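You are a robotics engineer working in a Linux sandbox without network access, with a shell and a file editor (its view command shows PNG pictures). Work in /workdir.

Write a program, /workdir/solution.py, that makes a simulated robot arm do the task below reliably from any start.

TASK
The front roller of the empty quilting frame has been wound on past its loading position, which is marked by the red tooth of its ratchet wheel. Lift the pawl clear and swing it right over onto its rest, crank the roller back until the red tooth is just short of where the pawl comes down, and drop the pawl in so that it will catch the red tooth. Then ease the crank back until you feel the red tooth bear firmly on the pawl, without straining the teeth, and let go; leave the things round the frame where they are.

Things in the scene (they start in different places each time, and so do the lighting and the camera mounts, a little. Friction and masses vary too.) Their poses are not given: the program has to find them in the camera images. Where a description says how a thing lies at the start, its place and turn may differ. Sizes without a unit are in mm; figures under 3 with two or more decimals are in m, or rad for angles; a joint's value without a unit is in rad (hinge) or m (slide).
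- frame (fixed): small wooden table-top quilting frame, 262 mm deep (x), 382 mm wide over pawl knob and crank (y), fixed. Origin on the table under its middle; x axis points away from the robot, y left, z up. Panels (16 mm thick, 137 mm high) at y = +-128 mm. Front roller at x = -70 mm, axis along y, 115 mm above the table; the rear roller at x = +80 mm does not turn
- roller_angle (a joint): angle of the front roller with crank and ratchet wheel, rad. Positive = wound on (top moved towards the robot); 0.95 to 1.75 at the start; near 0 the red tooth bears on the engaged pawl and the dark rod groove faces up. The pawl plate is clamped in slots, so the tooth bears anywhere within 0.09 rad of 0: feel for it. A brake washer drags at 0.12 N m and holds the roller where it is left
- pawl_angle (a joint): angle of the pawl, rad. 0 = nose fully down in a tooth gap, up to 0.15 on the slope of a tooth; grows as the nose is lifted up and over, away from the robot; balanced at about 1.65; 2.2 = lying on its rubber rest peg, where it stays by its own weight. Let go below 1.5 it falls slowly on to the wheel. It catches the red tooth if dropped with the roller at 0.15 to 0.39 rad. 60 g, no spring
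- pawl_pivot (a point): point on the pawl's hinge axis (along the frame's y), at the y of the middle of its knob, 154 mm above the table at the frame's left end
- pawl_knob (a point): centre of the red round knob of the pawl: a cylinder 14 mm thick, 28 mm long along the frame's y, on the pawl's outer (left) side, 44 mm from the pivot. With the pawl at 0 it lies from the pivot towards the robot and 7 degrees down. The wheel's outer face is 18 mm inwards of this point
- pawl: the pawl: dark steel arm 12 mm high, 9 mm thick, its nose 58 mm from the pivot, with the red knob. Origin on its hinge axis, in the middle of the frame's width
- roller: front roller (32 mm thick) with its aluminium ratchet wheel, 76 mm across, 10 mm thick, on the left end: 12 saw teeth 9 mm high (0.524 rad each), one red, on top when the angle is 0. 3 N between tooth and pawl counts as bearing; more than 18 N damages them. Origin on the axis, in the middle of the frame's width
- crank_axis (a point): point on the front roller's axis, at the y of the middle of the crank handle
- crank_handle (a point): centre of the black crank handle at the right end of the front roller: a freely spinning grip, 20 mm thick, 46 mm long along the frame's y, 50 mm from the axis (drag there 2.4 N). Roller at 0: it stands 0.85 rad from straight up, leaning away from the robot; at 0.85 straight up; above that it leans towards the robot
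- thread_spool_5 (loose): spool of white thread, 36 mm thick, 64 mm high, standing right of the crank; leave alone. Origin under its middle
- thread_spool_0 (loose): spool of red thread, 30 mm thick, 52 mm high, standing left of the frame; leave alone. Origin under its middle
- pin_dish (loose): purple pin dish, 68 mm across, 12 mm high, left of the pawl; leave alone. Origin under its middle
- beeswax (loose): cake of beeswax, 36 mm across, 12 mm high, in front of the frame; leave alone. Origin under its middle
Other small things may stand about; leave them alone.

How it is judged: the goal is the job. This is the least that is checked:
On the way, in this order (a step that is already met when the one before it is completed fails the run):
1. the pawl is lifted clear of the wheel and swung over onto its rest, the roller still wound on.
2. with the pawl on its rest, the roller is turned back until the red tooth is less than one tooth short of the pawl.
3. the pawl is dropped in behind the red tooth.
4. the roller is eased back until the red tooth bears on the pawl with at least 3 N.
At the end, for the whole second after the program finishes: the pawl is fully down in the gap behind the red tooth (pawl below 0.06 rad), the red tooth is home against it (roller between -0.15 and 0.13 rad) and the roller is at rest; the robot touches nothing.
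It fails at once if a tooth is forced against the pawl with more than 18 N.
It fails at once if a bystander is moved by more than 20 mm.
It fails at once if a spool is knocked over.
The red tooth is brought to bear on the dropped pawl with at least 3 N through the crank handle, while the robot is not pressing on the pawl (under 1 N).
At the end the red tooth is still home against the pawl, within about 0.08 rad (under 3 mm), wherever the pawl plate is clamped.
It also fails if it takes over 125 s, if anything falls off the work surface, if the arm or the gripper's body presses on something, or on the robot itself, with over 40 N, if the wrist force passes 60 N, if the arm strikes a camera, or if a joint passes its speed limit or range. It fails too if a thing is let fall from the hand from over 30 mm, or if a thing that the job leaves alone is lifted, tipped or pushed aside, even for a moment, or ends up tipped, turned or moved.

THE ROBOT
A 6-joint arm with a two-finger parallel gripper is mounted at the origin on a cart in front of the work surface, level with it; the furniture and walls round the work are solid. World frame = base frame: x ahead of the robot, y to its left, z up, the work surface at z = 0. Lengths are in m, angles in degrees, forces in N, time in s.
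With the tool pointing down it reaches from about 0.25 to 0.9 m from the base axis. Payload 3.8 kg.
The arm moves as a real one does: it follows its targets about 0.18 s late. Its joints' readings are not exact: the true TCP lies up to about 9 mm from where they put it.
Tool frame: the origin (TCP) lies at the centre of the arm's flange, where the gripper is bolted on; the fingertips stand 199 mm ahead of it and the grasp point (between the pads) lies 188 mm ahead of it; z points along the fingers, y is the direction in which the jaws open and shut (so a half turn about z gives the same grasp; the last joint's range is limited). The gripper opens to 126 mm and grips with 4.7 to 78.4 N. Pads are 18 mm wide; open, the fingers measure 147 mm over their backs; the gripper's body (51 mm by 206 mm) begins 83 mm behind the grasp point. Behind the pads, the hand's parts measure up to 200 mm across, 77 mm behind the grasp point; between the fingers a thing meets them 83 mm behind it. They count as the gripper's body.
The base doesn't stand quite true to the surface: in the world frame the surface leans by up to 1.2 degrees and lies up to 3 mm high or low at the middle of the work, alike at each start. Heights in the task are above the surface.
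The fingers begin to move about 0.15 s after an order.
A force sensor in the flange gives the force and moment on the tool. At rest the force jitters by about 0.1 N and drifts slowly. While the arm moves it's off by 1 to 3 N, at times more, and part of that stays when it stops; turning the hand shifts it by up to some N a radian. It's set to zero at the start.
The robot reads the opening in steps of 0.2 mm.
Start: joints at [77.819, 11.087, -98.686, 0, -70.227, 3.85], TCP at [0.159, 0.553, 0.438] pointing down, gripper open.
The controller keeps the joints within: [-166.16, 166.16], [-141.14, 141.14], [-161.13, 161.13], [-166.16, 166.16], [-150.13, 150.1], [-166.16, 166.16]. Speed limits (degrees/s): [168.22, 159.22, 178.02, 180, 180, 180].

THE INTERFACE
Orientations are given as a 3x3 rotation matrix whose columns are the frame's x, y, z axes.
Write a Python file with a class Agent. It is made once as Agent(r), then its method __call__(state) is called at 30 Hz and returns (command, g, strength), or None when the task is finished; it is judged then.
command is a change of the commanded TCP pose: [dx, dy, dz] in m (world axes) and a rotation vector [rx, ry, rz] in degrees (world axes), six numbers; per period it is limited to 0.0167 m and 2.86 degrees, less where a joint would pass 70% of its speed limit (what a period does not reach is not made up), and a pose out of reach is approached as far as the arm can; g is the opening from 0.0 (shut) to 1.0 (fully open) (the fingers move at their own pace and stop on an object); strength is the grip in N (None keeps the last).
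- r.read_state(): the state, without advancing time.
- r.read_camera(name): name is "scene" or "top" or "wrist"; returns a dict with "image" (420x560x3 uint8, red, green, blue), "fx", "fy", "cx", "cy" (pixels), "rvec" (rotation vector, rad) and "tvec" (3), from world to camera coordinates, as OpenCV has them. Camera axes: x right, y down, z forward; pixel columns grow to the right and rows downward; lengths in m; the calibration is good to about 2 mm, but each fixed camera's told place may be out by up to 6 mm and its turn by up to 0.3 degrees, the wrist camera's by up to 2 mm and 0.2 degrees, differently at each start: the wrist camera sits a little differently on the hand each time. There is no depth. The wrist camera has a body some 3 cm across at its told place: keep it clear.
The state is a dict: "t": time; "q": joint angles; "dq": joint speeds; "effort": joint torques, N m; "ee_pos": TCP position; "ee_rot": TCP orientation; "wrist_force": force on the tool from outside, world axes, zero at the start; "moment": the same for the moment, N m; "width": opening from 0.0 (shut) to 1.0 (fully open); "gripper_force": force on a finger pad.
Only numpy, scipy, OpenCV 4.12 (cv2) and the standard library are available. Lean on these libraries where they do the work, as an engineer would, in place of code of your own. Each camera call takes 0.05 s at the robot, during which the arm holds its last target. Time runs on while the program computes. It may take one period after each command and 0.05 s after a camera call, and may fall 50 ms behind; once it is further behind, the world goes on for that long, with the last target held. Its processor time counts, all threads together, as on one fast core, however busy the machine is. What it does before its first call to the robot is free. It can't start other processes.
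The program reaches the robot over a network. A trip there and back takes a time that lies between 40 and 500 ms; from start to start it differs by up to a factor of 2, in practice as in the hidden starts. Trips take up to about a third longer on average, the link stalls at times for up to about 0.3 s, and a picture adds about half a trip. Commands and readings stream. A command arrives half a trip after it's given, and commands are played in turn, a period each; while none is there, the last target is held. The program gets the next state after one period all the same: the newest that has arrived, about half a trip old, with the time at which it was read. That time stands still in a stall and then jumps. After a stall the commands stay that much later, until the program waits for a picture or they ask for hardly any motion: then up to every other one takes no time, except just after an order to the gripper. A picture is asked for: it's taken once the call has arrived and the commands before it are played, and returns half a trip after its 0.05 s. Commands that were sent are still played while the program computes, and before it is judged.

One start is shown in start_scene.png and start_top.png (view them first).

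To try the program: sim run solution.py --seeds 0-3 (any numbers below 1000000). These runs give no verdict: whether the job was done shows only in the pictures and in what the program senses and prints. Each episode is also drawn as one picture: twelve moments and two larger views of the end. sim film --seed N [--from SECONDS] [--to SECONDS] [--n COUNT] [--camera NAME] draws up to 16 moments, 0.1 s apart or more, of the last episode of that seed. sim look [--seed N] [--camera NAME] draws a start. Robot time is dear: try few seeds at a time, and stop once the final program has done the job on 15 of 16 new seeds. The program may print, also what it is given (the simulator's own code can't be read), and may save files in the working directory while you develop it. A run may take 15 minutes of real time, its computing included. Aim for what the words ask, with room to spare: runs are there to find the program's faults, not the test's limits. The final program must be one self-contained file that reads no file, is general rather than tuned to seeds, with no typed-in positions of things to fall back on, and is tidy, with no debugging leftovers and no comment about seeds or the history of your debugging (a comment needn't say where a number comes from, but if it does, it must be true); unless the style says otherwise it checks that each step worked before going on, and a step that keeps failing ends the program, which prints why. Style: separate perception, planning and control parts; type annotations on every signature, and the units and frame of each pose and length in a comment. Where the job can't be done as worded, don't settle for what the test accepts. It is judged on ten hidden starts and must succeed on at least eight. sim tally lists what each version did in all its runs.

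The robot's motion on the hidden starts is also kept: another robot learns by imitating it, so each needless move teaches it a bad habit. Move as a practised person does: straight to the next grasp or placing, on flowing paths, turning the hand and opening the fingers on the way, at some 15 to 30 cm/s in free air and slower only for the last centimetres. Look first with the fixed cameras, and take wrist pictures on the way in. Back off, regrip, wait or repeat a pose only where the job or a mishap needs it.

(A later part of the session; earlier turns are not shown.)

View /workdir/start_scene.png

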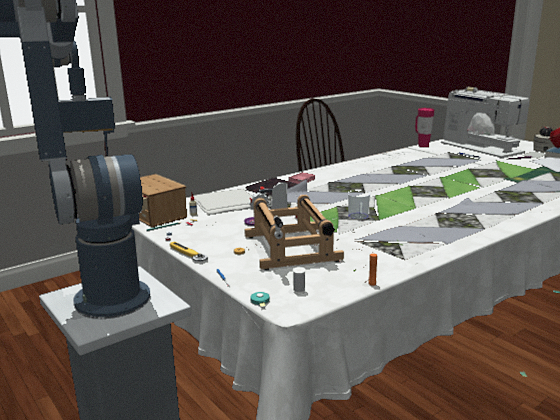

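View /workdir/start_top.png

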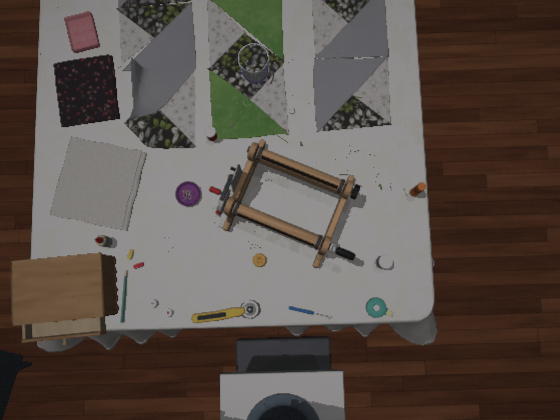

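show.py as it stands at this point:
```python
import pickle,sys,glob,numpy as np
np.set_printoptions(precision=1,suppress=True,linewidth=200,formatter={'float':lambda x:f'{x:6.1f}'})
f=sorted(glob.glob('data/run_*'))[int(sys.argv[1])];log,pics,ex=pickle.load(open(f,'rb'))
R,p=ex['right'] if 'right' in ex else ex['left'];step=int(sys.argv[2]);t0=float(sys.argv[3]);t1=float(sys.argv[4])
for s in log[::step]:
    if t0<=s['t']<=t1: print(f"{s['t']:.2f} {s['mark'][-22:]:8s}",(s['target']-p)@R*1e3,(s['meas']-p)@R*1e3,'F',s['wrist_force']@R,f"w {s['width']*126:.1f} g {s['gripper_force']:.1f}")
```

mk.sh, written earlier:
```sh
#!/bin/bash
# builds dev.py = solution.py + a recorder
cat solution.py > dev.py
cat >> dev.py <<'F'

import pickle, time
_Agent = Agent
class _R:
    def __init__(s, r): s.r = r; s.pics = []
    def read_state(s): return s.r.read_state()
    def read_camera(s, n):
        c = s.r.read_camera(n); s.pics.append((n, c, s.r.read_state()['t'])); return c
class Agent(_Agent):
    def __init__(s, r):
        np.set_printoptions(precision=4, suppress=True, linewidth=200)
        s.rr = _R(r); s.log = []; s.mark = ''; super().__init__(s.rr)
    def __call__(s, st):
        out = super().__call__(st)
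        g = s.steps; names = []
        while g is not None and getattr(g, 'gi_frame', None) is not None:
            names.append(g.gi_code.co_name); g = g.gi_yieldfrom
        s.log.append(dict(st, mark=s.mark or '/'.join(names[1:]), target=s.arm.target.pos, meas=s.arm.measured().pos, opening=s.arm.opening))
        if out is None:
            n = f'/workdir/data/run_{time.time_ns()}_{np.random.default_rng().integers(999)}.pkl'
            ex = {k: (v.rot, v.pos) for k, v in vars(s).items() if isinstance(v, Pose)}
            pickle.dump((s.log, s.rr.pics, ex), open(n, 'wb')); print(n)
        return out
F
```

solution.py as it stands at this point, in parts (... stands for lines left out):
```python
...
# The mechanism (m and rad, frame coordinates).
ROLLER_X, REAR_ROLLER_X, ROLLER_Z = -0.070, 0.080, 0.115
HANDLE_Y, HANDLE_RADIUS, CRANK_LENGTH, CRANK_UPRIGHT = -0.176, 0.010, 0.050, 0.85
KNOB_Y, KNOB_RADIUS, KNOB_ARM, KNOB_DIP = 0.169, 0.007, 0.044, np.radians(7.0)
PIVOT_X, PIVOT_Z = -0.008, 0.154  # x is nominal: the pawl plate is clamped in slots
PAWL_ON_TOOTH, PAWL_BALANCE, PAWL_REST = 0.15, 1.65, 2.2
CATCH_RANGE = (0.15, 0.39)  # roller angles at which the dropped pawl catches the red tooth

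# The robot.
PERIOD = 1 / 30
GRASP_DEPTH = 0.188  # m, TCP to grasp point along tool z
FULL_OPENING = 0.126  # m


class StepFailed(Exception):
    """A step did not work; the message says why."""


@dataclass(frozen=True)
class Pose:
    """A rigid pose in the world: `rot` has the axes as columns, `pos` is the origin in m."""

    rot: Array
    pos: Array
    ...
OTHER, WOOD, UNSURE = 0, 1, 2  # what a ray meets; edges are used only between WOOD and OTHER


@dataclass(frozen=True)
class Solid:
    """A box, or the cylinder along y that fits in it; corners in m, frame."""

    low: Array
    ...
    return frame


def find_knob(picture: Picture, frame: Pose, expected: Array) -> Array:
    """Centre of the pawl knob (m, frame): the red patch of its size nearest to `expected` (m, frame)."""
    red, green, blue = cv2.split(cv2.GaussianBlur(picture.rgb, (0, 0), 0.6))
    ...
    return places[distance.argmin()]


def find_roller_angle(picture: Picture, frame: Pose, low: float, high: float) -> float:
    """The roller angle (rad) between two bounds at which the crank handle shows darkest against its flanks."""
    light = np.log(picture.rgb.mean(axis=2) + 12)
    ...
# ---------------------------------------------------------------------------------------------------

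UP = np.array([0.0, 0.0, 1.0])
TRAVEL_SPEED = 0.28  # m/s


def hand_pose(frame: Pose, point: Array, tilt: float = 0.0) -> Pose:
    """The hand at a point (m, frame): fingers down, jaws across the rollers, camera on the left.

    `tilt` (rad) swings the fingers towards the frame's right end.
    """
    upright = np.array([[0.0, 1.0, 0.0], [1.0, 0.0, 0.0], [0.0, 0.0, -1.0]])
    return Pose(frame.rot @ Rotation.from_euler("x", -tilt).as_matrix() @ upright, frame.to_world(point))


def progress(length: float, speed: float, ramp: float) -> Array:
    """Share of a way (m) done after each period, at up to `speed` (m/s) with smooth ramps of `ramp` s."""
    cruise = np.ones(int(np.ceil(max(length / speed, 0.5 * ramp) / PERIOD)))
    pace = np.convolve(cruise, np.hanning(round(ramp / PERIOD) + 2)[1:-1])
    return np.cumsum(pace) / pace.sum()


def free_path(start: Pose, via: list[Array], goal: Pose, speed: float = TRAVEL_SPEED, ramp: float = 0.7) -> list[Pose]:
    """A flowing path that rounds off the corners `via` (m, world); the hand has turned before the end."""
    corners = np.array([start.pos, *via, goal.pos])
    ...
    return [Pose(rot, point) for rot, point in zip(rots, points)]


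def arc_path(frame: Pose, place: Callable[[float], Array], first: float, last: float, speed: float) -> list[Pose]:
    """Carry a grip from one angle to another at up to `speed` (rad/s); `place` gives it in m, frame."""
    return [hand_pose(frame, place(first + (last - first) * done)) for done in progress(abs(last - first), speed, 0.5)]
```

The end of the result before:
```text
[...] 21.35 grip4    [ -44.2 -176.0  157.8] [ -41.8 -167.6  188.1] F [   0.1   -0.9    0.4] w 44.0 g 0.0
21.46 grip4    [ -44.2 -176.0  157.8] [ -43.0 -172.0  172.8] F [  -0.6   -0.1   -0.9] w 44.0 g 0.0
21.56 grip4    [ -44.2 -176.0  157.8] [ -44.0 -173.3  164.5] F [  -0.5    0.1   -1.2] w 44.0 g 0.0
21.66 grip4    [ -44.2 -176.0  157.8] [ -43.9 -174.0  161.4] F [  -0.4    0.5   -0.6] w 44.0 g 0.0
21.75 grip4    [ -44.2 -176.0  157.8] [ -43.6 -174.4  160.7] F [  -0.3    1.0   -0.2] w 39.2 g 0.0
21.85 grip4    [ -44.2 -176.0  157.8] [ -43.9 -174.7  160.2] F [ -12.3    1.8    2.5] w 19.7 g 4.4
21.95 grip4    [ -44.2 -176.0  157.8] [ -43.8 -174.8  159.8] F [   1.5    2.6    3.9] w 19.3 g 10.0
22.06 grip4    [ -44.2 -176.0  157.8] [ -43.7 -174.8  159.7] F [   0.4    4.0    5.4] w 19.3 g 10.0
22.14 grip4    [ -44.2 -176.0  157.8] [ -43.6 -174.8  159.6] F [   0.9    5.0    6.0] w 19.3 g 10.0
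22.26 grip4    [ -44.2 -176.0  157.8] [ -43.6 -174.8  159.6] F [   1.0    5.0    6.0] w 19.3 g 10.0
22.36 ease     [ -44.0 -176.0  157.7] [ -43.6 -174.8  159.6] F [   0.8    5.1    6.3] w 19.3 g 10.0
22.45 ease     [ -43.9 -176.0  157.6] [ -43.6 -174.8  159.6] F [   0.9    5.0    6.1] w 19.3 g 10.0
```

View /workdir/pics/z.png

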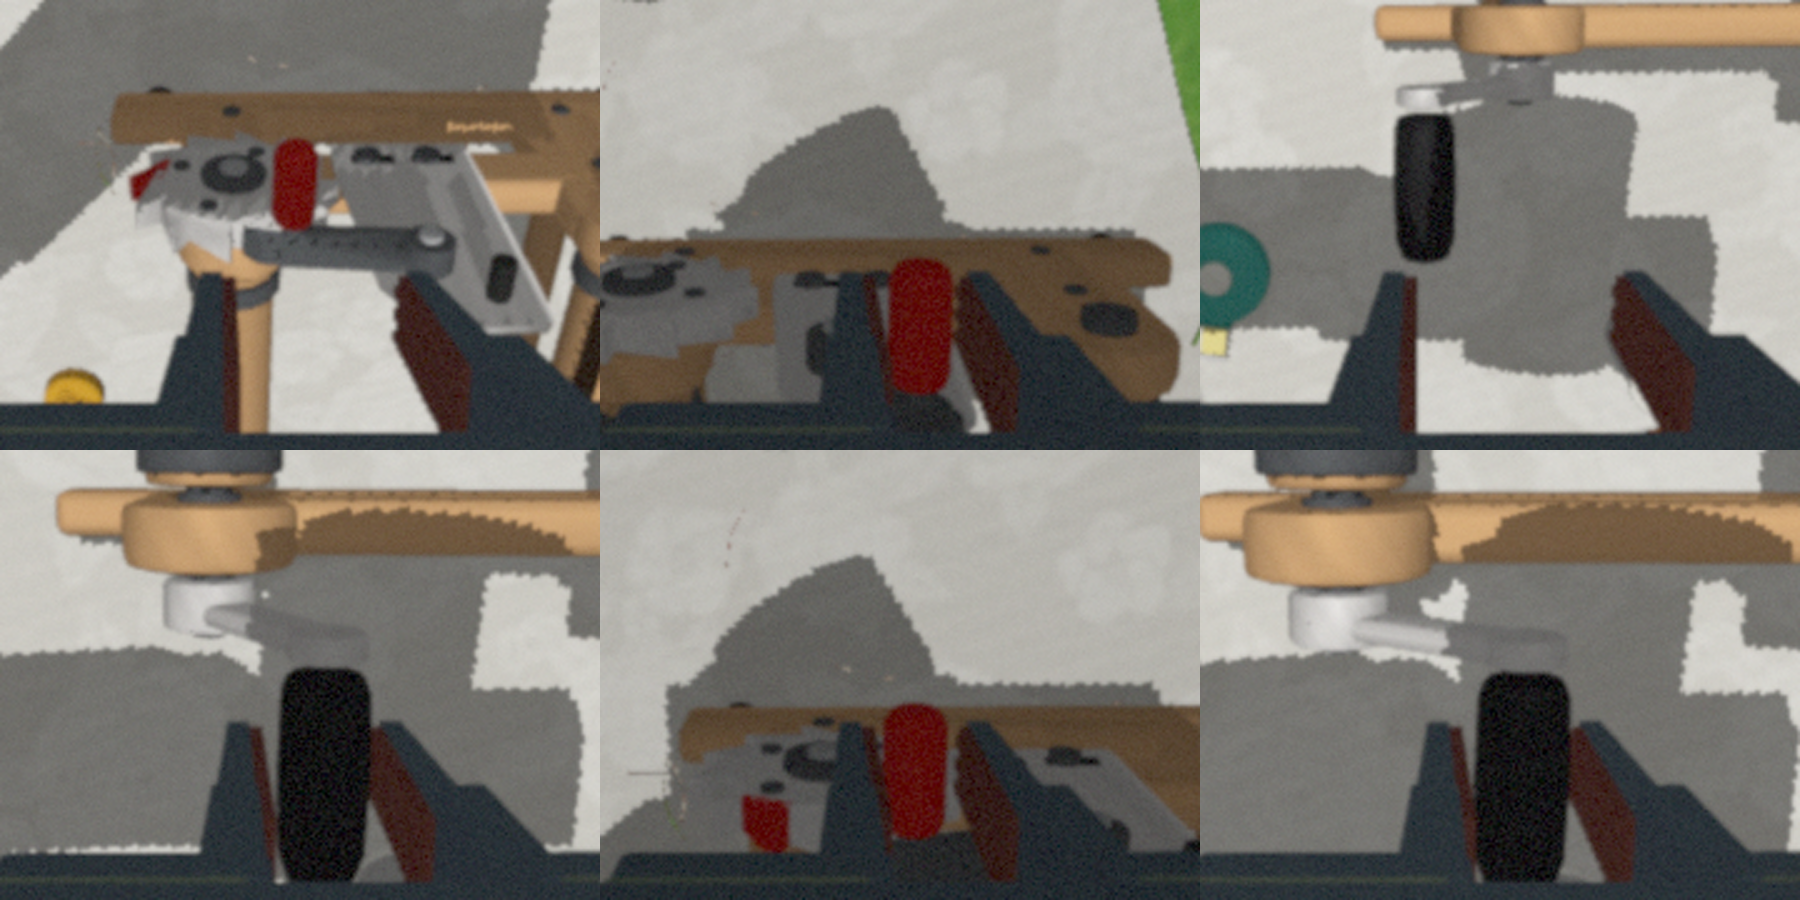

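```bash
cd /workdir; cat > ed.py <<'E'
s=open('solution.py').read()
# perception: knob anywhere on its arc
a=s.index('def find_knob(');b=s.index('def find_roller_angle(')
s=s[:a]+'''def find_knob(picture: Picture, frame: Pose) -> Array:
    """Centre of the pawl knob (m, frame): the red patch of its size that lies on its circle."""
    red, green, blue = cv2.split(cv2.GaussianBlur(picture.rgb, (0, 0), 0.6))
    mask = ((red > 28) & (green + blue < 0.5 * red)).astype(np.uint8)
    _, _, stats, centres = cv2.connectedComponentsWithStats(cv2.morphologyEx(mask, cv2.MORPH_OPEN, np.ones((5, 5))))
    eye, rays = picture.eye(frame), picture.rays(frame, np.nan_to_num(centres))
    depths = (KNOB_Y - eye[1]) / rays[:, 1]
    places = eye + rays * depths[:, None]
    share = stats[:, cv2.CC_STAT_AREA] * (depths / picture.k[0, 0]) ** 2 / (2 * KNOB_RADIUS * KNOB_LENGTH)
    off_circle = abs(np.hypot(places[:, 0] - PIVOT_X, places[:, 2] - PIVOT_Z) - KNOB_ARM)
    off_circle[(share < 0.6) | (share > 1.5) | (depths < 0)] = np.inf
    if off_circle.min() > 0.012:
        raise StepFailed("the pawl knob is not seen")
    return places[off_circle.argmin()]


def pawl_angle(knob: Array, pivot_x: float) -> float:
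    """The pawl's angle (rad) from its knob's centre (m, frame) and its pivot's place (m, frame x)."""
    return float(np.clip(KNOB_DIP + np.arctan2(knob[2] - PIVOT_Z, pivot_x - knob[0]), 0, PAWL_REST))


'''+s[b:]
s=s.replace("KNOB_Y, KNOB_RADIUS, KNOB_ARM, KNOB_DIP = 0.169, 0.007, 0.044, np.radians(7.0)","KNOB_Y, KNOB_RADIUS, KNOB_LENGTH, KNOB_ARM, KNOB_DIP = 0.169, 0.007, 0.028, 0.044, np.radians(7.0)")
s=s.replace("""red tooth

# The robot""","""red tooth
HOME_RANGE = (-0.15, 0.13)  # roller angles at which the red tooth can be home against the pawl
BRAKE_TORQUE = 0.12  # N m
TOOTH_RADIUS = 0.034  # from the roller's axis to where a tooth bears

# The robot""")
a=s.index('def arc_path(')
s=s[:a]+'''def hop_path(start: Pose, goal: Pose, frame: Pose, land: bool = True) -> list[Pose]:
    """Straight up off a grip, over the mechanism and, if `land`, straight down on to the next grip."""
    def above(pose: Pose) -> Array:
        """The place over a pose (m, world) from which the fingers clear the mechanism."""
        x, y, z = frame.to_local(pose.pos)
        return frame.to_world(np.array([x, y, max(z + 0.05, CLEAR_HEIGHT)]))

    first, last = above(start), above(goal) if land else goal.pos
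    across = (last - first) * min(0.3, 0.05 / (np.linalg.norm(last - first) + 1e-9))
    return free_path(start, [first, first + across] + ([last - across, last] if land else []), goal)


def descent_path(start: Pose, goal: Pose) -> list[Pose]:
    """From a viewpoint down on to a grip, the last centimetres straight."""
    return free_path(start, [goal.pos + 0.045 * UP], goal, 0.17, 0.6)


def knob_hold(frame: Pose, pivot_x: float, pawl: float, rolled: float = 0.0) -> Pose:
    """The hand on the pawl knob, which has rolled `rolled` rad down the pads since it was taken."""
    return hand_pose(frame, knob_centre(pivot_x, pawl) + (KNOB_RADIUS * rolled - KNOB_DEPTH) * UP)


def swing_path(frame: Pose, pivot_x: float, first: float, last: float) -> list[Pose]:
    """Swing the pawl from one angle to another (rad). The hand stays upright, so the knob rolls on a pad."""
    angles = first + (last - first) * progress(abs(last - first), SWING_SPEED, 0.5)
    rolled = abs(angles - first) if last > first else np.minimum(first - angles, 1.0)
    return [knob_hold(frame, pivot_x, angle, roll) for angle, roll in zip(angles, rolled)]


def crank_path(frame: Pose, first: float, last: float) -> list[Pose]:
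    """Turn the roller from one angle to another (rad); the hand leads the handle by the play of its hold."""
    done = progress(abs(last - first), CRANK_SPEED, 0.5)
    lead = np.sign(first - last) * (HANDLE_HOLD / 2 - HANDLE_RADIUS) * np.array([1.0, 0.0, 0.0])
    return [hand_pose(frame, handle_centre(first + (last - first) * d) + lead * min(1.0, 4 * d)) for d in done]


def easing_path(frame: Pose, roller: float) -> list[Pose]:
    """Push the handle slowly back from a roller angle (rad) to well past where the red tooth must bear."""
    first = handle_centre(roller)
    way = handle_centre(HOME_RANGE[0]) + [HANDLE_HOLD / 2 - HANDLE_RADIUS + 0.005, 0, 0] - first
    return [hand_pose(frame, first + way * done) for done in progress(way[0], EASING_SPEED, 0.2)]


# ---------------------------------------------------------------------------------------------------
# Control
# ---------------------------------------------------------------------------------------------------

class Arm:
    """Turns paths into commands and keeps track of the commanded pose of the grasp point (world)."""

    def __init__(self, state: dict[str, Any]) -> None:
        self.state = state
        rot = np.array(state["ee_rot"])
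        self.target = Pose(rot, np.array(state["ee_pos"]) + GRASP_DEPTH * rot[:, 2])
        self.opening = FULL_OPENING  # m
        self.strength = KNOB_GRIP  # N

    def width(self) -> float:
        """The gap between the pads, m."""
        return self.state["width"] * FULL_OPENING

    def force(self) -> Array:
        """Force on the tool, N, world."""
        return np.array(self.state["wrist_force"])

    def command(self, pose: Pose) -> Command:
        """The command that moves the target to a pose of the grasp point (world)."""
        shift = pose.pos - self.target.pos - GRASP_DEPTH * (pose.rot[:, 2] - self.target.rot[:, 2])
        turn = Rotation.from_matrix(pose.rot @ self.target.rot.T).as_rotvec(degrees=True)
        self.target = pose
        return np.r_[shift, turn], self.opening / FULL_OPENING, self.strength

    def follow(self, path: list[Pose]) -> Steps:
        """Follow a path (world); a hard knock ends it."""
        for pose in path:
            if np.linalg.norm(self.force()) > KNOCK_FORCE:
                raise Collision(f"the hand ran into something ({np.linalg.norm(self.force()):.0f} N)")
            yield self.command(pose)

    def hold(self, duration: float) -> Steps:
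        """Keep the target for `duration` s."""
        yield from self.follow([self.target] * round(duration / PERIOD))

    def arrive(self, path: list[Pose], opening: float, strength: float) -> Steps:
        """Follow a path (world) on to a grip, timing the fingers to close to `opening` m as it ends."""
        yield from self.follow(path[:-FINGER_LEAD])
        self.opening, self.strength = opening, strength
        yield from self.follow(path[-FINGER_LEAD:])

    def confirm_grip(self, thickness: float) -> Steps:
        """Wait until the pads press on a part `thickness` m thick."""
        for _ in range(round(2.0 / PERIOD)):
            if abs(self.width() - thickness) < 0.003 and self.state["gripper_force"] > 0.5 * self.strength:
                return
            yield self.command(self.target)
        raise StepFailed(f"the grip missed (gap {1000 * self.width():.1f} mm)")

    def release(self, opening: float) -> Steps:
        """Open the fingers to `opening` m and give them the time to get clear."""
        self.opening = opening
        yield from self.hold(0.3)

    def push_until(self, path: list[Pose], direction: Array, unloaded: Array, limit: float) -> Steps:
        """Follow a path (world) until the force against `direction` (world) stays `limit` N over `unloaded`."""
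        readings: dict[float, float] = {}  # by the time of reading, so that a stalled link counts once
        for pose in path + [path[-1]] * round(1.0 / PERIOD):
            readings[self.state["t"]] = float((unloaded - self.force()) @ direction)
            latest = list(readings.values())[-3:]
            if len(latest) == 3 and min(latest) > limit:
                return float(np.mean(latest))
            yield self.command(pose)
        return None


# ---------------------------------------------------------------------------------------------------
# The job
# ---------------------------------------------------------------------------------------------------

class Agent:
    def __init__(self, r: Any) -> None:
        self.robot = r
        self.arm: Arm
        self.steps: Optional[Steps] = None
        # The joint readings are out by different amounts at the two ends of the frame, so its pose
        # (world) is kept once as seen at the pawl and once as seen at the crank.
        self.left: Pose
        self.right: Pose
        self.pivot_x = PIVOT_X  # m, frame
        self.pawl = 0.0  # rad
        self.roller = 0.0  # rad

    def __call__(self, state: dict[str, Any]) -> Optional[Command]:
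        if self.steps is None:
            self.arm, self.steps = Arm(state), self.run()
        self.arm.state = state
        try:
            return next(self.steps, None)
        except (StepFailed, Collision) as failure:
            print(f"Stopped: {failure}")
            return None

    def run(self) -> Steps:
        yield from self.attempt("find the frame", self.locate_frame)
        yield from self.attempt("swing the pawl on to its rest", self.open_pawl)
        yield from self.attempt("crank the roller back", self.wind_back)
        yield from self.attempt("drop the pawl in", self.drop_pawl)
        yield from self.ease_home()

    def attempt(self, name: str, step: Callable[[bool], Steps]) -> Steps:
        """Do a step, which is told whether it is a repeat; give up when it keeps failing."""
        for index in range(ATTEMPTS):
            try:
                return (yield from step(index > 0))
            except StepFailed as failure:
                print(f"Try {index + 1} to {name}: {failure}")
        raise StepFailed(f"could not {name} in {ATTEMPTS} tries")

    def look(self, camera: str) -> Picture:
        return Picture(self.robot.read_camera(camera))

    def locate_frame(self, repeat: bool) -> Steps:
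        if repeat:
            yield from self.arm.hold(0.2)
        self.left = self.right = find_frame(self.look("top"))

    def survey_pawl(self, repeat: bool) -> Steps:
        """Go to the viewpoint over the pawl and measure the frame's left end and the pawl."""
        arm = self.arm
        if repeat:
            yield from arm.release(KNOB_OPEN)
            view = pawl_viewpoint(self.left, RETRY_RISE)
            yield from arm.follow(hop_path(arm.target, view, self.left, land=False))
        else:
            arm.opening = KNOB_OPEN
            yield from arm.follow(free_path(arm.target, [], pawl_viewpoint(self.left, 0.0)))
        picture = self.look("wrist")
        self.left = refine_frame(picture, self.left)
        knob = find_knob(picture, self.left)
        self.pawl = pawl_angle(knob, self.pivot_x)
        if self.pawl < 2 * PAWL_ON_TOOTH:  # lying on the wheel, the knob shows where the plate is clamped
            self.pawl = min(self.pawl, PAWL_ON_TOOTH)
            self.pivot_x = knob[0] - knob_centre(0.0, self.pawl)[0]
        print('left', self.left.pos, self.right.pos, Rotation.from_matrix(self.left.rot).as_rotvec(degrees=True), knob, self.pawl, self.pivot_x)  # DEV

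    def swing_pawl(self, approach: list[Pose], angle: float) -> Steps:
        """Take the knob by a path (world), swing the pawl to an angle (rad), let go and see where it is."""
        arm = self.arm
        yield from arm.arrive(approach, 0.0, KNOB_GRIP)
        yield from arm.confirm_grip(2 * KNOB_RADIUS)
        yield from arm.follow(swing_path(self.left, self.pivot_x, self.pawl, angle))
        yield from arm.release(KNOB_OPEN)
        self.pawl = pawl_angle(find_knob(self.look("wrist"), self.left), self.pivot_x)
        print('pawl', self.pawl)  # DEV

    def open_pawl(self, repeat: bool) -> Steps:
        yield from self.survey_pawl(repeat)
        if self.pawl < PAWL_OVER:
            grip = knob_hold(self.left, self.pivot_x, self.pawl)
            yield from self.swing_pawl(descent_path(self.arm.target, grip), PAWL_SET_DOWN)
        if self.pawl < PAWL_OVER:
            raise StepFailed(f"the pawl stands at {self.pawl:.2f} rad")
        self.pawl = PAWL_REST

    def drop_pawl(self, repeat: bool) -> Steps:
        if repeat:
            yield from self.survey_pawl(repeat)
        if self.pawl > PAWL_FALLING:
            self.arm.opening = KNOB_OPEN
            start, grip = self.arm.target, knob_hold(self.left, self.pivot_x, self.pawl)
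            approach = descent_path(start, grip) if repeat else hop_path(start, grip, self.left)
            yield from self.swing_pawl(approach, PAWL_LET_GO)
        if self.pawl > PAWL_FALLING:
            raise StepFailed(f"the pawl stands at {self.pawl:.2f} rad")

    def see_roller(self, low: float, high: float) -> None:
        """Measure the frame's right end and the roller's angle, which lies between two bounds (rad)."""
        picture = self.look("wrist")
        self.right = refine_frame(picture, self.right)
        self.roller = find_roller_angle(picture, self.right, low, high)
        print('right', self.right.pos, Rotation.from_matrix(self.right.rot).as_rotvec(degrees=True), self.roller)  # DEV

    def wind_back(self, repeat: bool) -> Steps:
        arm = self.arm
        arm.opening = HANDLE_OPEN
        if not repeat:
            self.right = self.left
        view = crank_viewpoint(self.right, RETRY_RISE if repeat else 0.0)
        yield from arm.follow(hop_path(arm.target, view, self.right, land=False))
        self.see_roller(-0.2, 1.9)
        approach = descent_path(arm.target, hand_pose(self.right, handle_centre(self.roller)))
        for _ in range(ATTEMPTS):
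            yield from arm.arrive(approach, HANDLE_HOLD, WINDING_GRIP)
            yield from arm.hold(0.1)
            yield from arm.follow(crank_path(self.right, self.roller, float(np.mean(CATCH_RANGE))))
            yield from arm.hold(0.1)
            yield from arm.release(HANDLE_OPEN)
            self.see_roller(-0.2, 1.9)
            if CATCH_RANGE[0] + CATCH_MARGIN < self.roller < CATCH_RANGE[1] - CATCH_MARGIN:
                return
            approach = free_path(arm.target, [], hand_pose(self.right, handle_centre(self.roller)), 0.05, 0.3)
        raise StepFailed(f"the roller stands at {self.roller:.2f} rad")

    def ease_home(self) -> Steps:
        """Ease the red tooth on to the pawl, let go, check the roller's angle and withdraw."""
        arm = self.arm
        arm.opening = HANDLE_OPEN
        approach = hop_path(arm.target, hand_pose(self.right, handle_centre(self.roller)), self.right)
        yield from arm.arrive(approach, HANDLE_HOLD, EASING_GRIP)
        unloaded = arm.force()
        push = yield from arm.push_until(easing_path(self.right, self.roller), self.right.rot[:, 0], unloaded, BEARING_PUSH)
        yield from arm.release(HANDLE_OPEN)
        yield from arm.follow(free_path(arm.target, [], Pose(arm.target.rot, arm.target.pos + 0.06 * UP), 0.17, 0.5))
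        if push is None:
            raise StepFailed("the red tooth was not felt on the pawl")
        self.see_roller(-0.5, 0.8)
        if not HOME_RANGE[0] < self.roller < HOME_RANGE[1]:
            raise StepFailed(f"the roller stopped at {self.roller:.2f} rad, not at the red tooth")
        tooth = (push * CRANK_LENGTH * np.cos(CRANK_UPRIGHT - self.roller) - BRAKE_TORQUE) / TOOTH_RADIUS
        print(f"Done: the red tooth bore on the pawl with about {tooth:.0f} N, roller at {self.roller:.2f} rad")
'''
s=s.replace('''TRAVEL_SPEED = 0.28  # m/s
''','''TRAVEL_SPEED = 0.28  # m/s
SWING_SPEED, CRANK_SPEED = 1.8, 1.3  # rad/s
EASING_SPEED = 0.006  # m/s along the frame's x
CLEAR_HEIGHT = 0.235  # m, frame z of the grasp point at which the fingers pass over everything
RETRY_RISE = 0.02  # m, how much higher a viewpoint is taken when a step is repeated

# The knob is pinched lightly and a little way up the pads, since it rolls down them as the pawl swings.
KNOB_OPEN, KNOB_DEPTH = 0.036, 0.008  # m
KNOB_GRIP = 4.7  # N
PAWL_SET_DOWN, PAWL_LET_GO = 2.12, 0.35  # rad: where the pawl is released, just over its rest and the wheel
PAWL_OVER, PAWL_FALLING = 1.85, 0.8  # rad: beyond these it settles by its own weight

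# The handle is held with some play, so that one pad pushes it and it rolls freely on that pad: the wrist then
# feels only the crank. The fingers give way at twice their grip, which bounds the force on the teeth
# however late the arm stops.
HANDLE_OPEN, HANDLE_HOLD = 0.042, 0.024  # m
WINDING_GRIP, EASING_GRIP = 5.0, 7.0  # N
BEARING_PUSH = 11.0  # N along the frame's x at the handle: 6 to 8 N on the tooth
CATCH_MARGIN = 0.04  # rad
''')
s=s.replace('''def progress(''','''def pawl_viewpoint(frame: Pose, rise: float) -> Pose:
    """On the way in to the knob, `rise` m higher than usual, with the frame's left end in view."""
    return hand_pose(frame, knob_centre(PIVOT_X, 0.0) + [0.0, 0.012, 0.075 + rise], np.radians(20))


def crank_viewpoint(frame: Pose, rise: float) -> Pose:
    """On the way in to the handle, `rise` m higher than usual, with the frame's right end in view."""
    return hand_pose(frame, handle_centre(1.3) + [0.0, -0.005, 0.07 + rise])


def progress(''')
s=s.replace('''FULL_OPENING = 0.126  # m
''','''FULL_OPENING = 0.126  # m
FINGER_LEAD = 3  # periods before the end of a path at which the fingers are told to close
KNOCK_FORCE = 30.0  # N
ATTEMPTS = 3
''')
s=s.replace('''

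@dataclass(frozen=True)
class Pose:''','''

class Collision(Exception):
    """The hand met something it should not have; no step is repeated after that."""


@dataclass(frozen=True)
class Pose:''')
s=s.replace("PAWL_ON_TOOTH, PAWL_BALANCE, PAWL_REST = 0.15, 1.65, 2.2","PAWL_ON_TOOTH, PAWL_REST = 0.15, 2.2")
open('solution.py','w').write(s)
E
python3 ed.py; sed -i "s/meas=s.arm.measured().pos/meas=np.array(st['ee_pos'])+.188*np.array(st['ee_rot'])[:,2]/" mk.sh; ./mk.sh; sim run dev.py --seeds 0;  python3 show.py -1 4 4.3 7.5;python3 show.py -1 4 10.5 14;python3 show.py -1 4 15.5 18.5; python3 show.py -1 2 20 26
```

```text
seed 0: ran (27.77 s, 0.27 s of it while the program computed)
  peaks (forces smoothed over 0.04 s; joint_speed as a share of its limit): {'wrist_N': 14.88, 'joint_speed': 0.19}
  printed:
    left [ 0.5723 -0.0729 -0.0036] [ 0.578 -0.068  0.   ] [ -1.1213   0.2631 -16.4715] [-0.0512  0.169   0.1496] 0.021517928497384445 -0.0073936107576934584
    pawl 2.1731144613504703
    right [ 0.5708 -0.0675 -0.0061] [ -0.323    0.4193 -16.2237] 1.6160000000000017
    right [ 0.5705 -0.0675 -0.0049] [ -0.2021   0.767  -16.2452] 0.31600000000000045
    pawl 0.23753554828342743
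    right [ 0.5711 -0.0678 -0.0042] [ -0.2704   0.2816 -16.2776] -0.09599999999999964
    Done: the red tooth bore on the pawl with about 7 N, roller at -0.10 rad
    /workdir/data/run_1799220523271965220_877.pkl
seed 0 drawn, picture: /workdir/pics/film_5_0.png
1 run
4.31 ing_pawl/arrive/follow [ -48.3  166.8  151.6] [ -44.0  178.0  211.2] F [  -0.0    0.0   -1.5] w 36.1 g 0.0
4.43 ing_pawl/arrive/follow [ -48.4  166.6  142.0] [ -45.0  173.8  195.3] F [  -0.7   -0.0   -0.8] w 36.1 g 0.0
4.56 ing_pawl/arrive/follow [ -48.4  166.6  139.6] [ -46.0  169.8  176.7] F [   0.2    1.1   -1.5] w 36.1 g 0.0
4.71 wing_pawl/confirm_grip [ -48.4  166.6  139.5] [ -46.9  166.6  156.7] F [  -0.2   -1.0   -0.5] w 36.1 g 0.0
4.83 wing_pawl/confirm_grip [ -48.4  166.6  139.5] [ -46.9  165.8  147.5] F [  -0.0   -0.4   -0.8] w 36.1 g 0.0
4.97 wing_pawl/confirm_grip [ -48.4  166.6  139.5] [ -46.9  167.0  144.3] F [  -0.1   -0.0   -0.2] w 35.2 g 0.0
5.10 pawl/swing_pawl/follow [ -48.4  166.6  139.5] [ -47.7  168.0  143.2] F [ -11.8   -1.2    4.8] w 14.3 g 4.7
5.24 pawl/swing_pawl/follow [ -48.5  166.6  140.8] [ -48.1  167.9  142.9] F [  -7.0    0.8    7.3] w 13.8 g 4.7
5.37 pawl/swing_pawl/follow [ -48.6  166.7  146.9] [ -48.1  167.9  142.9] F [  -6.6    0.9    7.4] w 13.8 g 4.7
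5.50 pawl/swing_pawl/follow [ -47.1  166.9  157.7] [ -48.1  167.9  142.9] F [  -7.0    0.8    7.1] w 13.8 g 4.7
5.63 pawl/swing_pawl/follow [ -43.3  167.0  169.2] [ -48.1  167.9  142.9] F [  -6.9    0.8    7.5] w 13.8 g 4.7
5.78 pawl/swing_pawl/follow [ -37.2  167.2  179.5] [ -48.5  167.7  143.3] F [   1.0    5.2   -1.4] w 13.8 g 4.7
5.91 pawl/swing_pawl/follow [ -29.3  167.3  188.0] [ -48.7  167.5  150.9] F [   2.8    2.1   -2.7] w 13.8 g 4.7
6.03 pawl/swing_pawl/follow [ -19.9  167.3  194.5] [ -46.2  167.4  163.1] F [  -3.2    2.6   -0.9] w 13.8 g 4.7
6.17 pawl/swing_pawl/follow [  -9.7  167.3  198.7] [ -39.9  167.7  176.7] F [  -8.1    0.5    4.1] w 13.8 g 4.7
6.30 pawl/swing_pawl/follow [   0.8  167.3  200.3] [ -32.0  167.9  187.4] F [  -0.9   -5.3   -2.9] w 13.8 g 4.7
6.42 pawl/swing_pawl/follow [   9.2  167.3  199.8] [ -22.1  168.4  196.7] F [   1.2   -1.1   -7.7] w 13.8 g 4.7
6.57 pawl/swing_pawl/follow [  13.0  167.3  199.0] [ -11.9  168.5  200.8] F [  -2.8   -0.4    0.8] w 13.8 g 4.7
6.71 pawl/swing_pawl/follow [  13.5  167.3  198.8] [  -1.0  168.6  201.9] F [  -1.1    0.5    1.1] w 13.8 g 4.7
6.84 wl/release/hold/follow [  13.5  167.3  198.8] [   7.4  168.5  200.9] F [  -1.1    1.1    0.6] w 13.8 g 4.7
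6.97 wl/release/hold/follow [  13.5  167.3  198.8] [  11.7  168.2  199.8] F [  -1.3    1.8    0.4] w 13.8 g 4.7
7.48 tempt/wind_back/follow [  13.5  167.3  199.1] [  13.4  168.1  200.1] F [  -0.1    0.2   -0.5] w 35.9 g 0.0
10.61 ind_back/arrive/follow [-103.0 -176.5  179.1] [ -91.0 -181.1  231.5] F [   0.4   -0.3    0.3] w 41.9 g 0.0
10.74 ind_back/arrive/follow [-104.4 -175.9  161.7] [ -93.7 -180.8  223.5] F [   0.5   -0.4    0.7] w 41.9 g 0.0
10.88 ind_back/arrive/follow [-104.6 -175.7  152.1] [ -98.0 -180.2  207.9] F [  -0.3   -0.6    0.2] w 41.9 g 0.0
11.01 ind_back/arrive/follow [-104.6 -175.7  149.7] [-102.3 -178.0  186.5] F [  -0.1   -0.3   -0.2] w 41.9 g 0.0
11.14 /wind_back/hold/follow [-104.6 -175.7  149.6] [-104.7 -176.5  167.6] F [  -1.2   -0.3   -0.1] w 41.9 g 0.0
11.28 tempt/wind_back/follow [-104.4 -175.7  149.7] [-105.2 -175.7  156.1] F [  -0.9   -0.2   -0.4] w 41.9 g 0.0
11.42 tempt/wind_back/follow [-102.4 -175.7  151.2] [-104.7 -175.4  151.9] F [  -0.1   -0.4   -0.5] w 40.5 g 0.0
11.54 tempt/wind_back/follow [ -96.9 -175.7  155.0] [-104.3 -175.4  151.5] F [  -0.1    0.1   -0.2] w 25.8 g 0.0
11.68 tempt/wind_back/follow [ -88.7 -175.7  159.0] [-104.2 -175.3  151.4] F [  -0.2   -0.2   -0.0] w 24.1 g 0.0
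11.82 tempt/wind_back/follow [ -80.8 -175.7  161.8] [-104.5 -175.3  150.4] F [  -0.7   -0.1   -0.7] w 23.9 g 0.0
11.94 tempt/wind_back/follow [ -72.5 -175.7  163.3] [-100.9 -175.5  152.4] F [  -4.7    1.9   -1.4] w 24.1 g 2.0
12.07 tempt/wind_back/follow [ -64.1 -175.7  163.3] [ -92.9 -175.9  157.1] F [  -3.6    3.1   -0.1] w 24.1 g 1.9
12.21 tempt/wind_back/follow [ -55.8 -175.6  162.0] [ -83.7 -175.9  161.0] F [  -3.8   -2.8    0.4] w 24.1 g 1.7
12.34 tempt/wind_back/follow [ -48.1 -175.6  159.3] [ -74.9 -175.5  163.3] F [  -3.5   -2.1    0.1] w 24.1 g 1.5
12.48 tempt/wind_back/follow [ -42.6 -175.6  156.5] [ -65.7 -175.0  164.0] F [  -3.3   -1.8    0.5] w 24.1 g 1.5
12.61 tempt/wind_back/follow [ -40.7 -175.6  155.3] [ -57.9 -174.7  163.1] F [  -3.5   -1.9    0.3] w 24.1 g 1.4
12.74 /wind_back/hold/follow [ -40.5 -175.6  155.2] [ -50.7 -174.6  160.8] F [  -3.0   -2.2    0.6] w 24.1 g 1.4
12.88 ck/release/hold/follow [ -40.5 -175.6  155.2] [ -45.7 -174.4  157.9] F [  -3.0   -2.2    0.3] w 24.1 g 1.3
13.01 ck/release/hold/follow [ -40.5 -175.6  155.2] [ -43.5 -174.4  156.4] F [  -2.5   -2.2   -0.0] w 24.1 g 1.4
13.15 ing_pawl/arrive/follow [ -40.5 -175.6  155.2] [ -41.9 -174.4  156.2] F [  -2.7   -1.3   -0.3] w 24.1 g 1.4
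13.71 ing_pawl/arrive/follow [ -40.5 -175.6  156.9] [ -40.0 -174.5  156.9] F [  -0.7   -0.2    0.0] w 41.9 g 0.0
13.83 ing_pawl/arrive/follow [ -40.5 -175.4  166.0] [ -40.0 -174.5  156.6] F [  -1.0   -0.3   -0.1] w 41.9 g 0.0
13.98 ing_pawl/arrive/follow [ -40.4 -174.0  187.7] [ -40.1 -174.4  156.2] F [  -0.8    0.0    0.3] w 39.6 g 0.0
15.57 ing_pawl/arrive/follow [  16.6  167.0  190.0] [   7.5  101.6  240.3] F [   0.6   -0.6   -0.2] w 36.1 g 0.0
15.70 ing_pawl/arrive/follow [  16.7  167.0  183.3] [  13.9  137.1  238.4] F [   0.4    0.9    1.4] w 36.1 g 0.0
15.85 ing_pawl/arrive/follow [  16.7  167.0  182.5] [  16.3  161.1  218.5] F [  -0.4    1.1   -1.4] w 36.1 g 0.0
15.98 wing_pawl/confirm_grip [  16.7  167.0  182.5] [  17.9  167.0  198.7] F [   0.1    0.6   -0.8] w 36.1 g 0.0
16.12 wing_pawl/confirm_grip [  16.7  167.0  182.5] [  16.5  166.7  187.6] F [  -0.0    0.1   -0.5] w 36.1 g 0.0
16.24 wing_pawl/confirm_grip [  16.7  167.0  182.5] [  17.1  166.7  185.5] F [  -0.1   -0.1    0.1] w 25.4 g 0.0
16.38 pawl/swing_pawl/follow [  16.5  167.0  182.7] [  16.6  167.1  184.9] F [  -7.4   -3.0    6.8] w 13.8 g 4.7
16.51 pawl/swing_pawl/follow [  13.9  167.1  184.4] [  16.6  167.1  184.9] F [  -6.7   -3.4    6.8] w 13.8 g 4.7
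16.65 pawl/swing_pawl/follow [   6.7  167.1  188.3] [  16.6  167.1  184.9] F [  -6.7   -3.4    6.9] w 13.8 g 4.7
16.78 pawl/swing_pawl/follow [  -3.4  167.2  191.4] [  16.6  167.1  184.9] F [  -6.7   -3.5    6.9] w 13.8 g 4.7
16.92 pawl/swing_pawl/follow [ -13.8  167.3  192.1] [  16.1  167.4  184.2] F [   4.8   -0.2    7.9] w 13.8 g 4.7
17.03 pawl/swing_pawl/follow [ -23.8  167.3  190.3] [  12.4  167.6  184.5] F [   4.5   -0.5    7.6] w 13.8 g 4.7
17.18 pawl/swing_pawl/follow [ -32.6  167.2  185.0] [   1.6  167.5  187.3] F [   1.8    1.7    1.1] w 13.8 g 4.7
17.32 pawl/swing_pawl/follow [ -39.8  167.1  177.4] [ -10.7  167.1  190.0] F [   1.2    2.0   -7.5] w 13.8 g 4.7
17.43 pawl/swing_pawl/follow [ -44.8  167.0  168.9] [ -20.2  166.7  190.2] F [   2.5   -1.6   -8.2] w 13.8 g 4.7
17.58 pawl/swing_pawl/follow [ -47.0  166.9  162.8] [ -29.5  166.9  187.2] F [   3.1   -3.3   -4.4] w 13.8 g 4.7
17.72 pawl/swing_pawl/follow [ -47.5  166.9  160.9] [ -36.7  167.3  181.4] F [  -0.4   -1.2    1.0] w 13.8 g 4.7
17.84 wl/release/hold/follow [ -47.5  166.9  160.9] [ -42.1  167.6  173.8] F [   1.0    0.3    0.7] w 13.8 g 4.7
17.98 wl/release/hold/follow [ -47.5  166.9  160.9] [ -45.6  167.6  167.4] F [   0.4    0.4    0.6] w 13.8 g 4.7
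18.12 ase_home/arrive/follow [ -47.5  166.9  160.9] [ -46.4  167.6  165.2] F [   0.9    0.4    0.6] w 13.8 g 4.7
20.02 ase_home/arrive/follow [ -43.8 -117.4  234.6] [ -42.9    7.0  238.1] F [  -0.0   -0.1   -0.2] w 41.9 g 0.0
20.07 ase_home/arrive/follow [ -43.6 -136.0  234.6] [ -42.7   -6.9  238.1] F [   0.4    0.7   -1.3] w 41.9 g 0.0
20.15 ase_home/arrive/follow [ -43.4 -154.5  234.2] [ -42.4  -27.9  238.2] F [   0.6   -0.9    0.6] w 41.9 g 0.0
20.22 ase_home/arrive/follow [ -43.4 -167.1  221.9] [ -42.1  -46.5  238.2] F [  -1.1   -0.5    0.2] w 41.9 g 0.0
20.29 ase_home/arrive/follow [ -43.5 -172.3  205.5] [ -41.7  -67.4  238.2] F [  -0.2    0.7    0.3] w 41.9 g 0.0
20.36 ase_home/arrive/follow [ -43.6 -174.5  190.3] [ -41.2  -86.1  238.2] F [  -1.0   -0.4   -0.8] w 41.9 g 0.0
20.43 ase_home/arrive/follow [ -43.7 -175.5  177.8] [ -41.2 -104.7  238.1] F [   0.0    0.7   -0.2] w 41.9 g 0.0
20.49 ase_home/arrive/follow [ -43.7 -175.8  168.5] [ -41.8 -123.3  238.0] F [  -1.3   -0.4   -0.5] w 41.9 g 0.0
20.55 ase_home/arrive/follow [ -43.8 -175.9  162.5] [ -42.6 -138.6  237.4] F [  -1.6   -1.2    0.5] w 41.9 g 0.0
20.62 ase_home/arrive/follow [ -43.8 -176.0  159.3] [ -40.2 -152.8  233.0] F [   1.0   -0.9    1.1] w 41.9 g 0.0
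20.68 ase_home/arrive/follow [ -43.8 -176.0  158.0] [ -39.0 -162.4  222.4] F [   1.1   -1.0   -0.1] w 41.9 g 0.0
20.75 ase_home/arrive/follow [ -43.8 -176.0  157.7] [ -39.8 -167.9  208.5] F [  -1.1   -1.0   -1.0] w 41.9 g 0.0
20.82 ease_home/push_until [ -43.8 -176.0  157.6] [ -41.3 -170.9  193.2] F [  -0.6   -0.8   -0.8] w 41.9 g 0.0
20.88 ease_home/push_until [ -43.7 -176.0  157.5] [ -42.0 -172.0  183.6] F [  -0.1   -0.3   -0.9] w 41.9 g 0.0
20.95 ease_home/push_until [ -43.3 -176.0  157.3] [ -42.2 -172.8  174.9] F [  -0.3   -0.4   -0.2] w 41.9 g 0.0
21.02 ease_home/push_until [ -42.9 -176.0  157.0] [ -42.6 -173.2  168.5] F [  -0.4    0.2   -0.5] w 41.9 g 0.0
21.09 ease_home/push_until [ -42.5 -176.0  156.8] [ -43.0 -173.7  164.1] F [   0.5    0.1   -0.5] w 41.9 g 0.0
21.15 ease_home/push_until [ -42.1 -176.0  156.5] [ -43.1 -174.1  162.2] F [   0.1    0.4   -0.1] w 37.1 g 0.0
21.22 ease_home/push_until [ -41.8 -176.0  156.2] [ -43.1 -174.4  161.2] F [   0.4    0.1    0.5] w 27.7 g 0.0
21.27 ease_home/push_until [ -41.4 -176.0  155.9] [ -42.9 -174.6  160.6] F [  -0.2    0.5    0.4] w 25.2 g 0.0
21.35 ease_home/push_until [ -41.0 -176.0  155.7] [ -42.8 -174.8  160.0] F [  -0.2    0.1    0.4] w 24.1 g 0.0
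21.43 ease_home/push_until [ -40.6 -176.0  155.4] [ -42.7 -175.0  159.2] F [   0.1    0.7    0.1] w 24.1 g 0.0
21.48 ease_home/push_until [ -40.2 -176.0  155.1] [ -42.8 -175.0  158.5] F [  -0.3    0.3   -0.0] w 23.9 g 0.0
21.56 ease_home/push_until [ -39.8 -176.0  154.9] [ -42.8 -175.0  157.6] F [  -0.2    0.3   -0.3] w 23.9 g 0.0
21.62 ease_home/push_until [ -39.4 -176.0  154.6] [ -42.8 -175.0  157.0] F [  -0.1    0.3   -0.2] w 23.9 g 0.0
21.68 ease_home/push_until [ -39.0 -176.0  154.3] [ -42.9 -175.0  156.4] F [  -0.0    0.5   -0.4] w 23.9 g 0.0
21.75 ease_home/push_until [ -38.6 -176.0  154.0] [ -42.9 -175.0  155.7] F [  -0.3    1.0   -0.2] w 23.9 g 0.0
21.82 ease_home/push_until [ -38.2 -176.0  153.8] [ -42.9 -175.0  155.1] F [   0.2    0.6    0.2] w 23.9 g 0.0
21.88 ease_home/push_until [ -37.8 -176.0  153.5] [ -43.0 -175.0  154.5] F [  -0.1    0.1    0.6] w 23.9 g 0.0
21.95 ease_home/push_until [ -37.4 -176.0  153.2] [ -42.7 -175.0  154.2] F [  -0.4    0.2    0.0] w 23.9 g 0.0
22.02 ease_home/push_until [ -37.0 -176.0  152.9] [ -41.7 -175.1  154.3] F [  -0.2    0.3   -0.2] w 23.9 g 0.0
22.08 ease_home/push_until [ -36.6 -176.0  152.7] [ -40.9 -175.2  154.5] F [  -2.6    1.2    0.2] w 24.1 g 1.3
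22.14 ease_home/push_until [ -36.2 -176.0  152.4] [ -40.4 -175.2  154.4] F [  -2.8    2.2   -0.2] w 24.1 g 1.4
22.22 ease_home/push_until [ -35.8 -176.0  152.1] [ -39.8 -175.2  154.3] F [  -3.0    2.4   -0.3] w 24.1 g 1.4
22.27 ease_home/push_until [ -35.4 -176.0  151.9] [ -39.4 -175.3  154.2] F [  -3.4    2.7   -0.4] w 24.1 g 1.4
22.36 ease_home/push_until [ -35.0 -176.0  151.6] [ -38.4 -175.3  154.1] F [  -3.6    3.2   -0.1] w 24.1 g 1.5
22.43 ease_home/push_until [ -34.6 -176.0  151.3] [ -37.7 -175.4  153.9] F [  -3.0    2.8   -0.1] w 24.1 g 1.5
22.48 ease_home/push_until [ -34.3 -176.0  151.0] [ -37.3 -175.4  153.8] F [  -3.1    2.7   -0.3] w 24.1 g 1.5
22.56 ease_home/push_until [ -33.9 -176.0  150.8] [ -36.7 -175.4  153.5] F [  -3.2    2.3   -0.3] w 24.1 g 1.5
22.62 ease_home/push_until [ -33.5 -176.0  150.5] [ -36.2 -175.5  153.2] F [  -3.3    2.3   -0.3] w 24.1 g 1.5
22.68 ease_home/push_until [ -33.1 -176.0  150.2] [ -35.9 -175.5  153.0] F [  -3.2    2.5   -0.3] w 24.1 g 1.5
22.75 ease_home/push_until [ -32.7 -176.0  149.9] [ -35.4 -175.5  152.8] F [  -3.2    2.8   -0.4] w 24.1 g 1.5
22.82 ease_home/push_until [ -32.3 -176.0  149.7] [ -35.0 -175.6  152.5] F [  -3.4    3.2   -0.4] w 24.1 g 1.5
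22.88 ease_home/push_until [ -31.9 -176.0  149.4] [ -34.6 -175.6  152.3] F [  -3.4    3.3   -0.2] w 24.1 g 1.5
22.95 ease_home/push_until [ -31.5 -176.0  149.1] [ -34.2 -175.6  152.0] F [  -3.6    3.0   -0.1] w 24.1 g 1.5
23.01 ease_home/push_until [ -31.1 -176.0  148.9] [ -33.9 -175.6  151.7] F [  -3.8    2.9    0.2] w 24.1 g 1.5
23.09 ease_home/push_until [ -30.7 -176.0  148.6] [ -33.4 -175.7  151.4] F [  -3.3    2.1    0.0] w 24.1 g 1.6
23.15 ease_home/push_until [ -30.3 -176.0  148.3] [ -33.1 -175.7  151.1] F [  -3.4    2.9   -0.2] w 24.1 g 1.6
23.23 ease_home/push_until [ -29.9 -176.0  148.0] [ -32.6 -175.7  150.8] F [  -4.1    2.7    0.0] w 24.1 g 1.6
23.28 ease_home/push_until [ -29.5 -176.0  147.8] [ -32.3 -175.8  150.6] F [  -3.8    2.7   -0.1] w 24.1 g 1.6
23.36 ease_home/push_until [ -29.1 -176.0  147.5] [ -31.8 -175.8  150.3] F [  -3.6    2.9   -0.1] w 24.1 g 1.6
23.43 ease_home/push_until [ -28.7 -176.0  147.2] [ -31.5 -175.8  150.0] F [  -3.5    3.2   -0.0] w 24.1 g 1.7
23.48 ease_home/push_until [ -28.3 -176.0  146.9] [ -31.1 -175.8  149.8] F [  -3.6    3.2   -0.1] w 24.1 g 1.7
23.56 ease_home/push_until [ -27.9 -176.0  146.7] [ -30.7 -175.9  149.5] F [  -3.5    3.1   -0.1] w 24.1 g 1.7
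23.62 ease_home/push_until [ -27.5 -176.0  146.4] [ -30.3 -175.9  149.2] F [  -3.6    2.7   -0.5] w 24.1 g 1.8
23.69 ease_home/push_until [ -27.1 -176.0  146.1] [ -30.0 -175.9  148.9] F [  -4.5    2.6   -0.1] w 24.1 g 1.8
23.75 ease_home/push_until [ -26.8 -176.0  145.9] [ -29.6 -175.9  148.6] F [  -4.5    3.1   -0.4] w 24.1 g 1.8
23.82 ease_home/push_until [ -26.4 -176.0  145.6] [ -29.2 -176.0  148.3] F [  -3.7    3.3   -0.1] w 24.1 g 1.9
23.88 ease_home/push_until [ -26.0 -176.0  145.3] [ -28.9 -176.0  148.1] F [  -4.1    2.9    0.3] w 24.1 g 1.9
23.96 ease_home/push_until [ -25.6 -176.0  145.0] [ -28.3 -175.8  147.8] F [  -3.9   -1.3   -0.6] w 24.1 g 2.0
24.02 ease_home/push_until [ -25.2 -176.0  144.8] [ -27.9 -175.7  147.6] F [  -4.6   -2.9   -0.8] w 24.1 g 2.0
24.08 ease_home/push_until [ -24.8 -176.0  144.5] [ -27.4 -175.6  147.4] F [  -4.2   -3.0   -0.7] w 24.1 g 2.0
24.16 ease_home/push_until [ -24.4 -176.0  144.2] [ -27.0 -175.5  147.1] F [  -4.7   -3.6    0.2] w 24.1 g 2.3
24.23 ease_home/push_until [ -24.0 -176.0  143.9] [ -26.8 -175.5  146.8] F [  -5.3   -4.0    0.6] w 24.1 g 2.8
24.27 ease_home/push_until [ -23.6 -176.0  143.7] [ -26.7 -175.5  146.5] F [  -6.2   -4.1    0.2] w 24.1 g 3.1
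24.36 ease_home/push_until [ -23.2 -176.0  143.4] [ -26.6 -175.5  146.0] F [  -7.3   -4.2    0.4] w 24.1 g 3.6
24.42 ease_home/push_until [ -22.8 -176.0  143.1] [ -26.5 -175.5  145.6] F [  -8.0   -4.4    0.7] w 24.1 g 3.9
24.48 ease_home/push_until [ -22.4 -176.0  142.9] [ -26.4 -175.5  145.3] F [  -9.1   -4.4    0.1] w 24.1 g 4.4
24.56 ease_home/push_until [ -22.0 -176.0  142.6] [ -26.3 -175.5  144.8] F [ -10.2   -4.2    0.7] w 24.1 g 4.9
24.62 ease_home/push_until [ -21.6 -176.0  142.3] [ -26.2 -175.5  144.5] F [ -10.9   -4.0    0.6] w 24.1 g 5.2
24.69 ease_home/push_until [ -21.2 -176.0  142.0] [ -26.0 -175.5  144.0] F [ -12.2   -4.3    0.7] w 24.1 g 5.7
24.74 me/release/hold/follow [ -21.0 -176.0  141.9] [ -26.0 -175.5  143.7] F [ -13.0   -5.0    0.7] w 24.1 g 6.1
24.82 me/release/hold/follow [ -21.0 -176.0  141.9] [ -25.8 -175.5  143.2] F [ -13.8   -4.5    0.4] w 24.1 g 6.6
24.88 me/release/hold/follow [ -21.0 -176.0  141.9] [ -25.7 -175.5  142.9] F [ -14.5   -4.6    0.9] w 24.1 g 7.0
24.96 me/release/hold/follow [ -21.0 -176.0  141.9] [ -25.6 -175.5  142.5] F [ -14.8   -4.8    0.6] w 24.5 g 7.0
25.02 me/release/hold/follow [ -21.0 -176.0  141.9] [ -25.3 -175.5  142.2] F [ -14.1   -5.0    0.4] w 25.2 g 7.0
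25.09 ease_home/follow [ -21.0 -176.0  142.0] [ -25.0 -175.5  142.0] F [ -14.3   -4.8    0.3] w 25.6 g 7.0
25.15 ease_home/follow [ -21.0 -176.0  143.1] [ -24.7 -175.5  141.9] F [  -9.5   -5.1   -0.8] w 26.8 g 3.9
25.23 ease_home/follow [ -21.0 -176.0  145.9] [ -21.0 -175.6  142.6] F [   0.9   -0.6   -0.1] w 36.9 g 0.0
25.29 ease_home/follow [ -21.1 -176.0  151.4] [ -19.6 -175.4  143.4] F [   0.1   -0.0    0.3] w 40.7 g 0.0
25.36 ease_home/follow [ -21.1 -176.0  159.4] [ -19.2 -175.2  143.7] F [  -0.2    0.3   -0.3] w 41.7 g 0.0
25.42 ease_home/follow [ -21.1 -176.1  169.3] [ -19.2 -175.2  143.7] F [  -0.2    0.3   -0.1] w 41.9 g 0.0
25.49 ease_home/follow [ -21.2 -176.2  179.6] [ -19.2 -175.2  143.7] F [  -0.1    0.5   -0.2] w 41.9 g 0.0
25.56 ease_home/follow [ -21.2 -176.2  188.7] [ -19.2 -175.2  143.7] F [  -0.5    0.3   -0.4] w 41.9 g 0.0
25.62 ease_home/follow [ -21.3 -176.2  195.5] [ -20.5 -175.1  144.1] F [  -0.2   -0.3   -0.8] w 41.9 g 0.0
25.69 ease_home/follow [ -21.3 -176.3  199.6] [ -22.0 -175.0  147.1] F [  -1.2   -0.2   -1.1] w 41.9 g 0.0
25.76 ease_home/follow [ -21.3 -176.3  201.4] [ -22.3 -175.0  154.1] F [  -0.4    0.5   -0.3] w 41.9 g 0.0
25.82 ease_home/follow [ -21.3 -176.3  201.9] [ -21.7 -175.1  164.1] F [  -0.5   -0.3   -0.9] w 41.9 g 0.0
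25.89          [ -21.3 -176.3  201.9] [ -20.7 -175.3  175.3] F [  -0.4    0.6   -0.3] w 41.9 g 0.0
```

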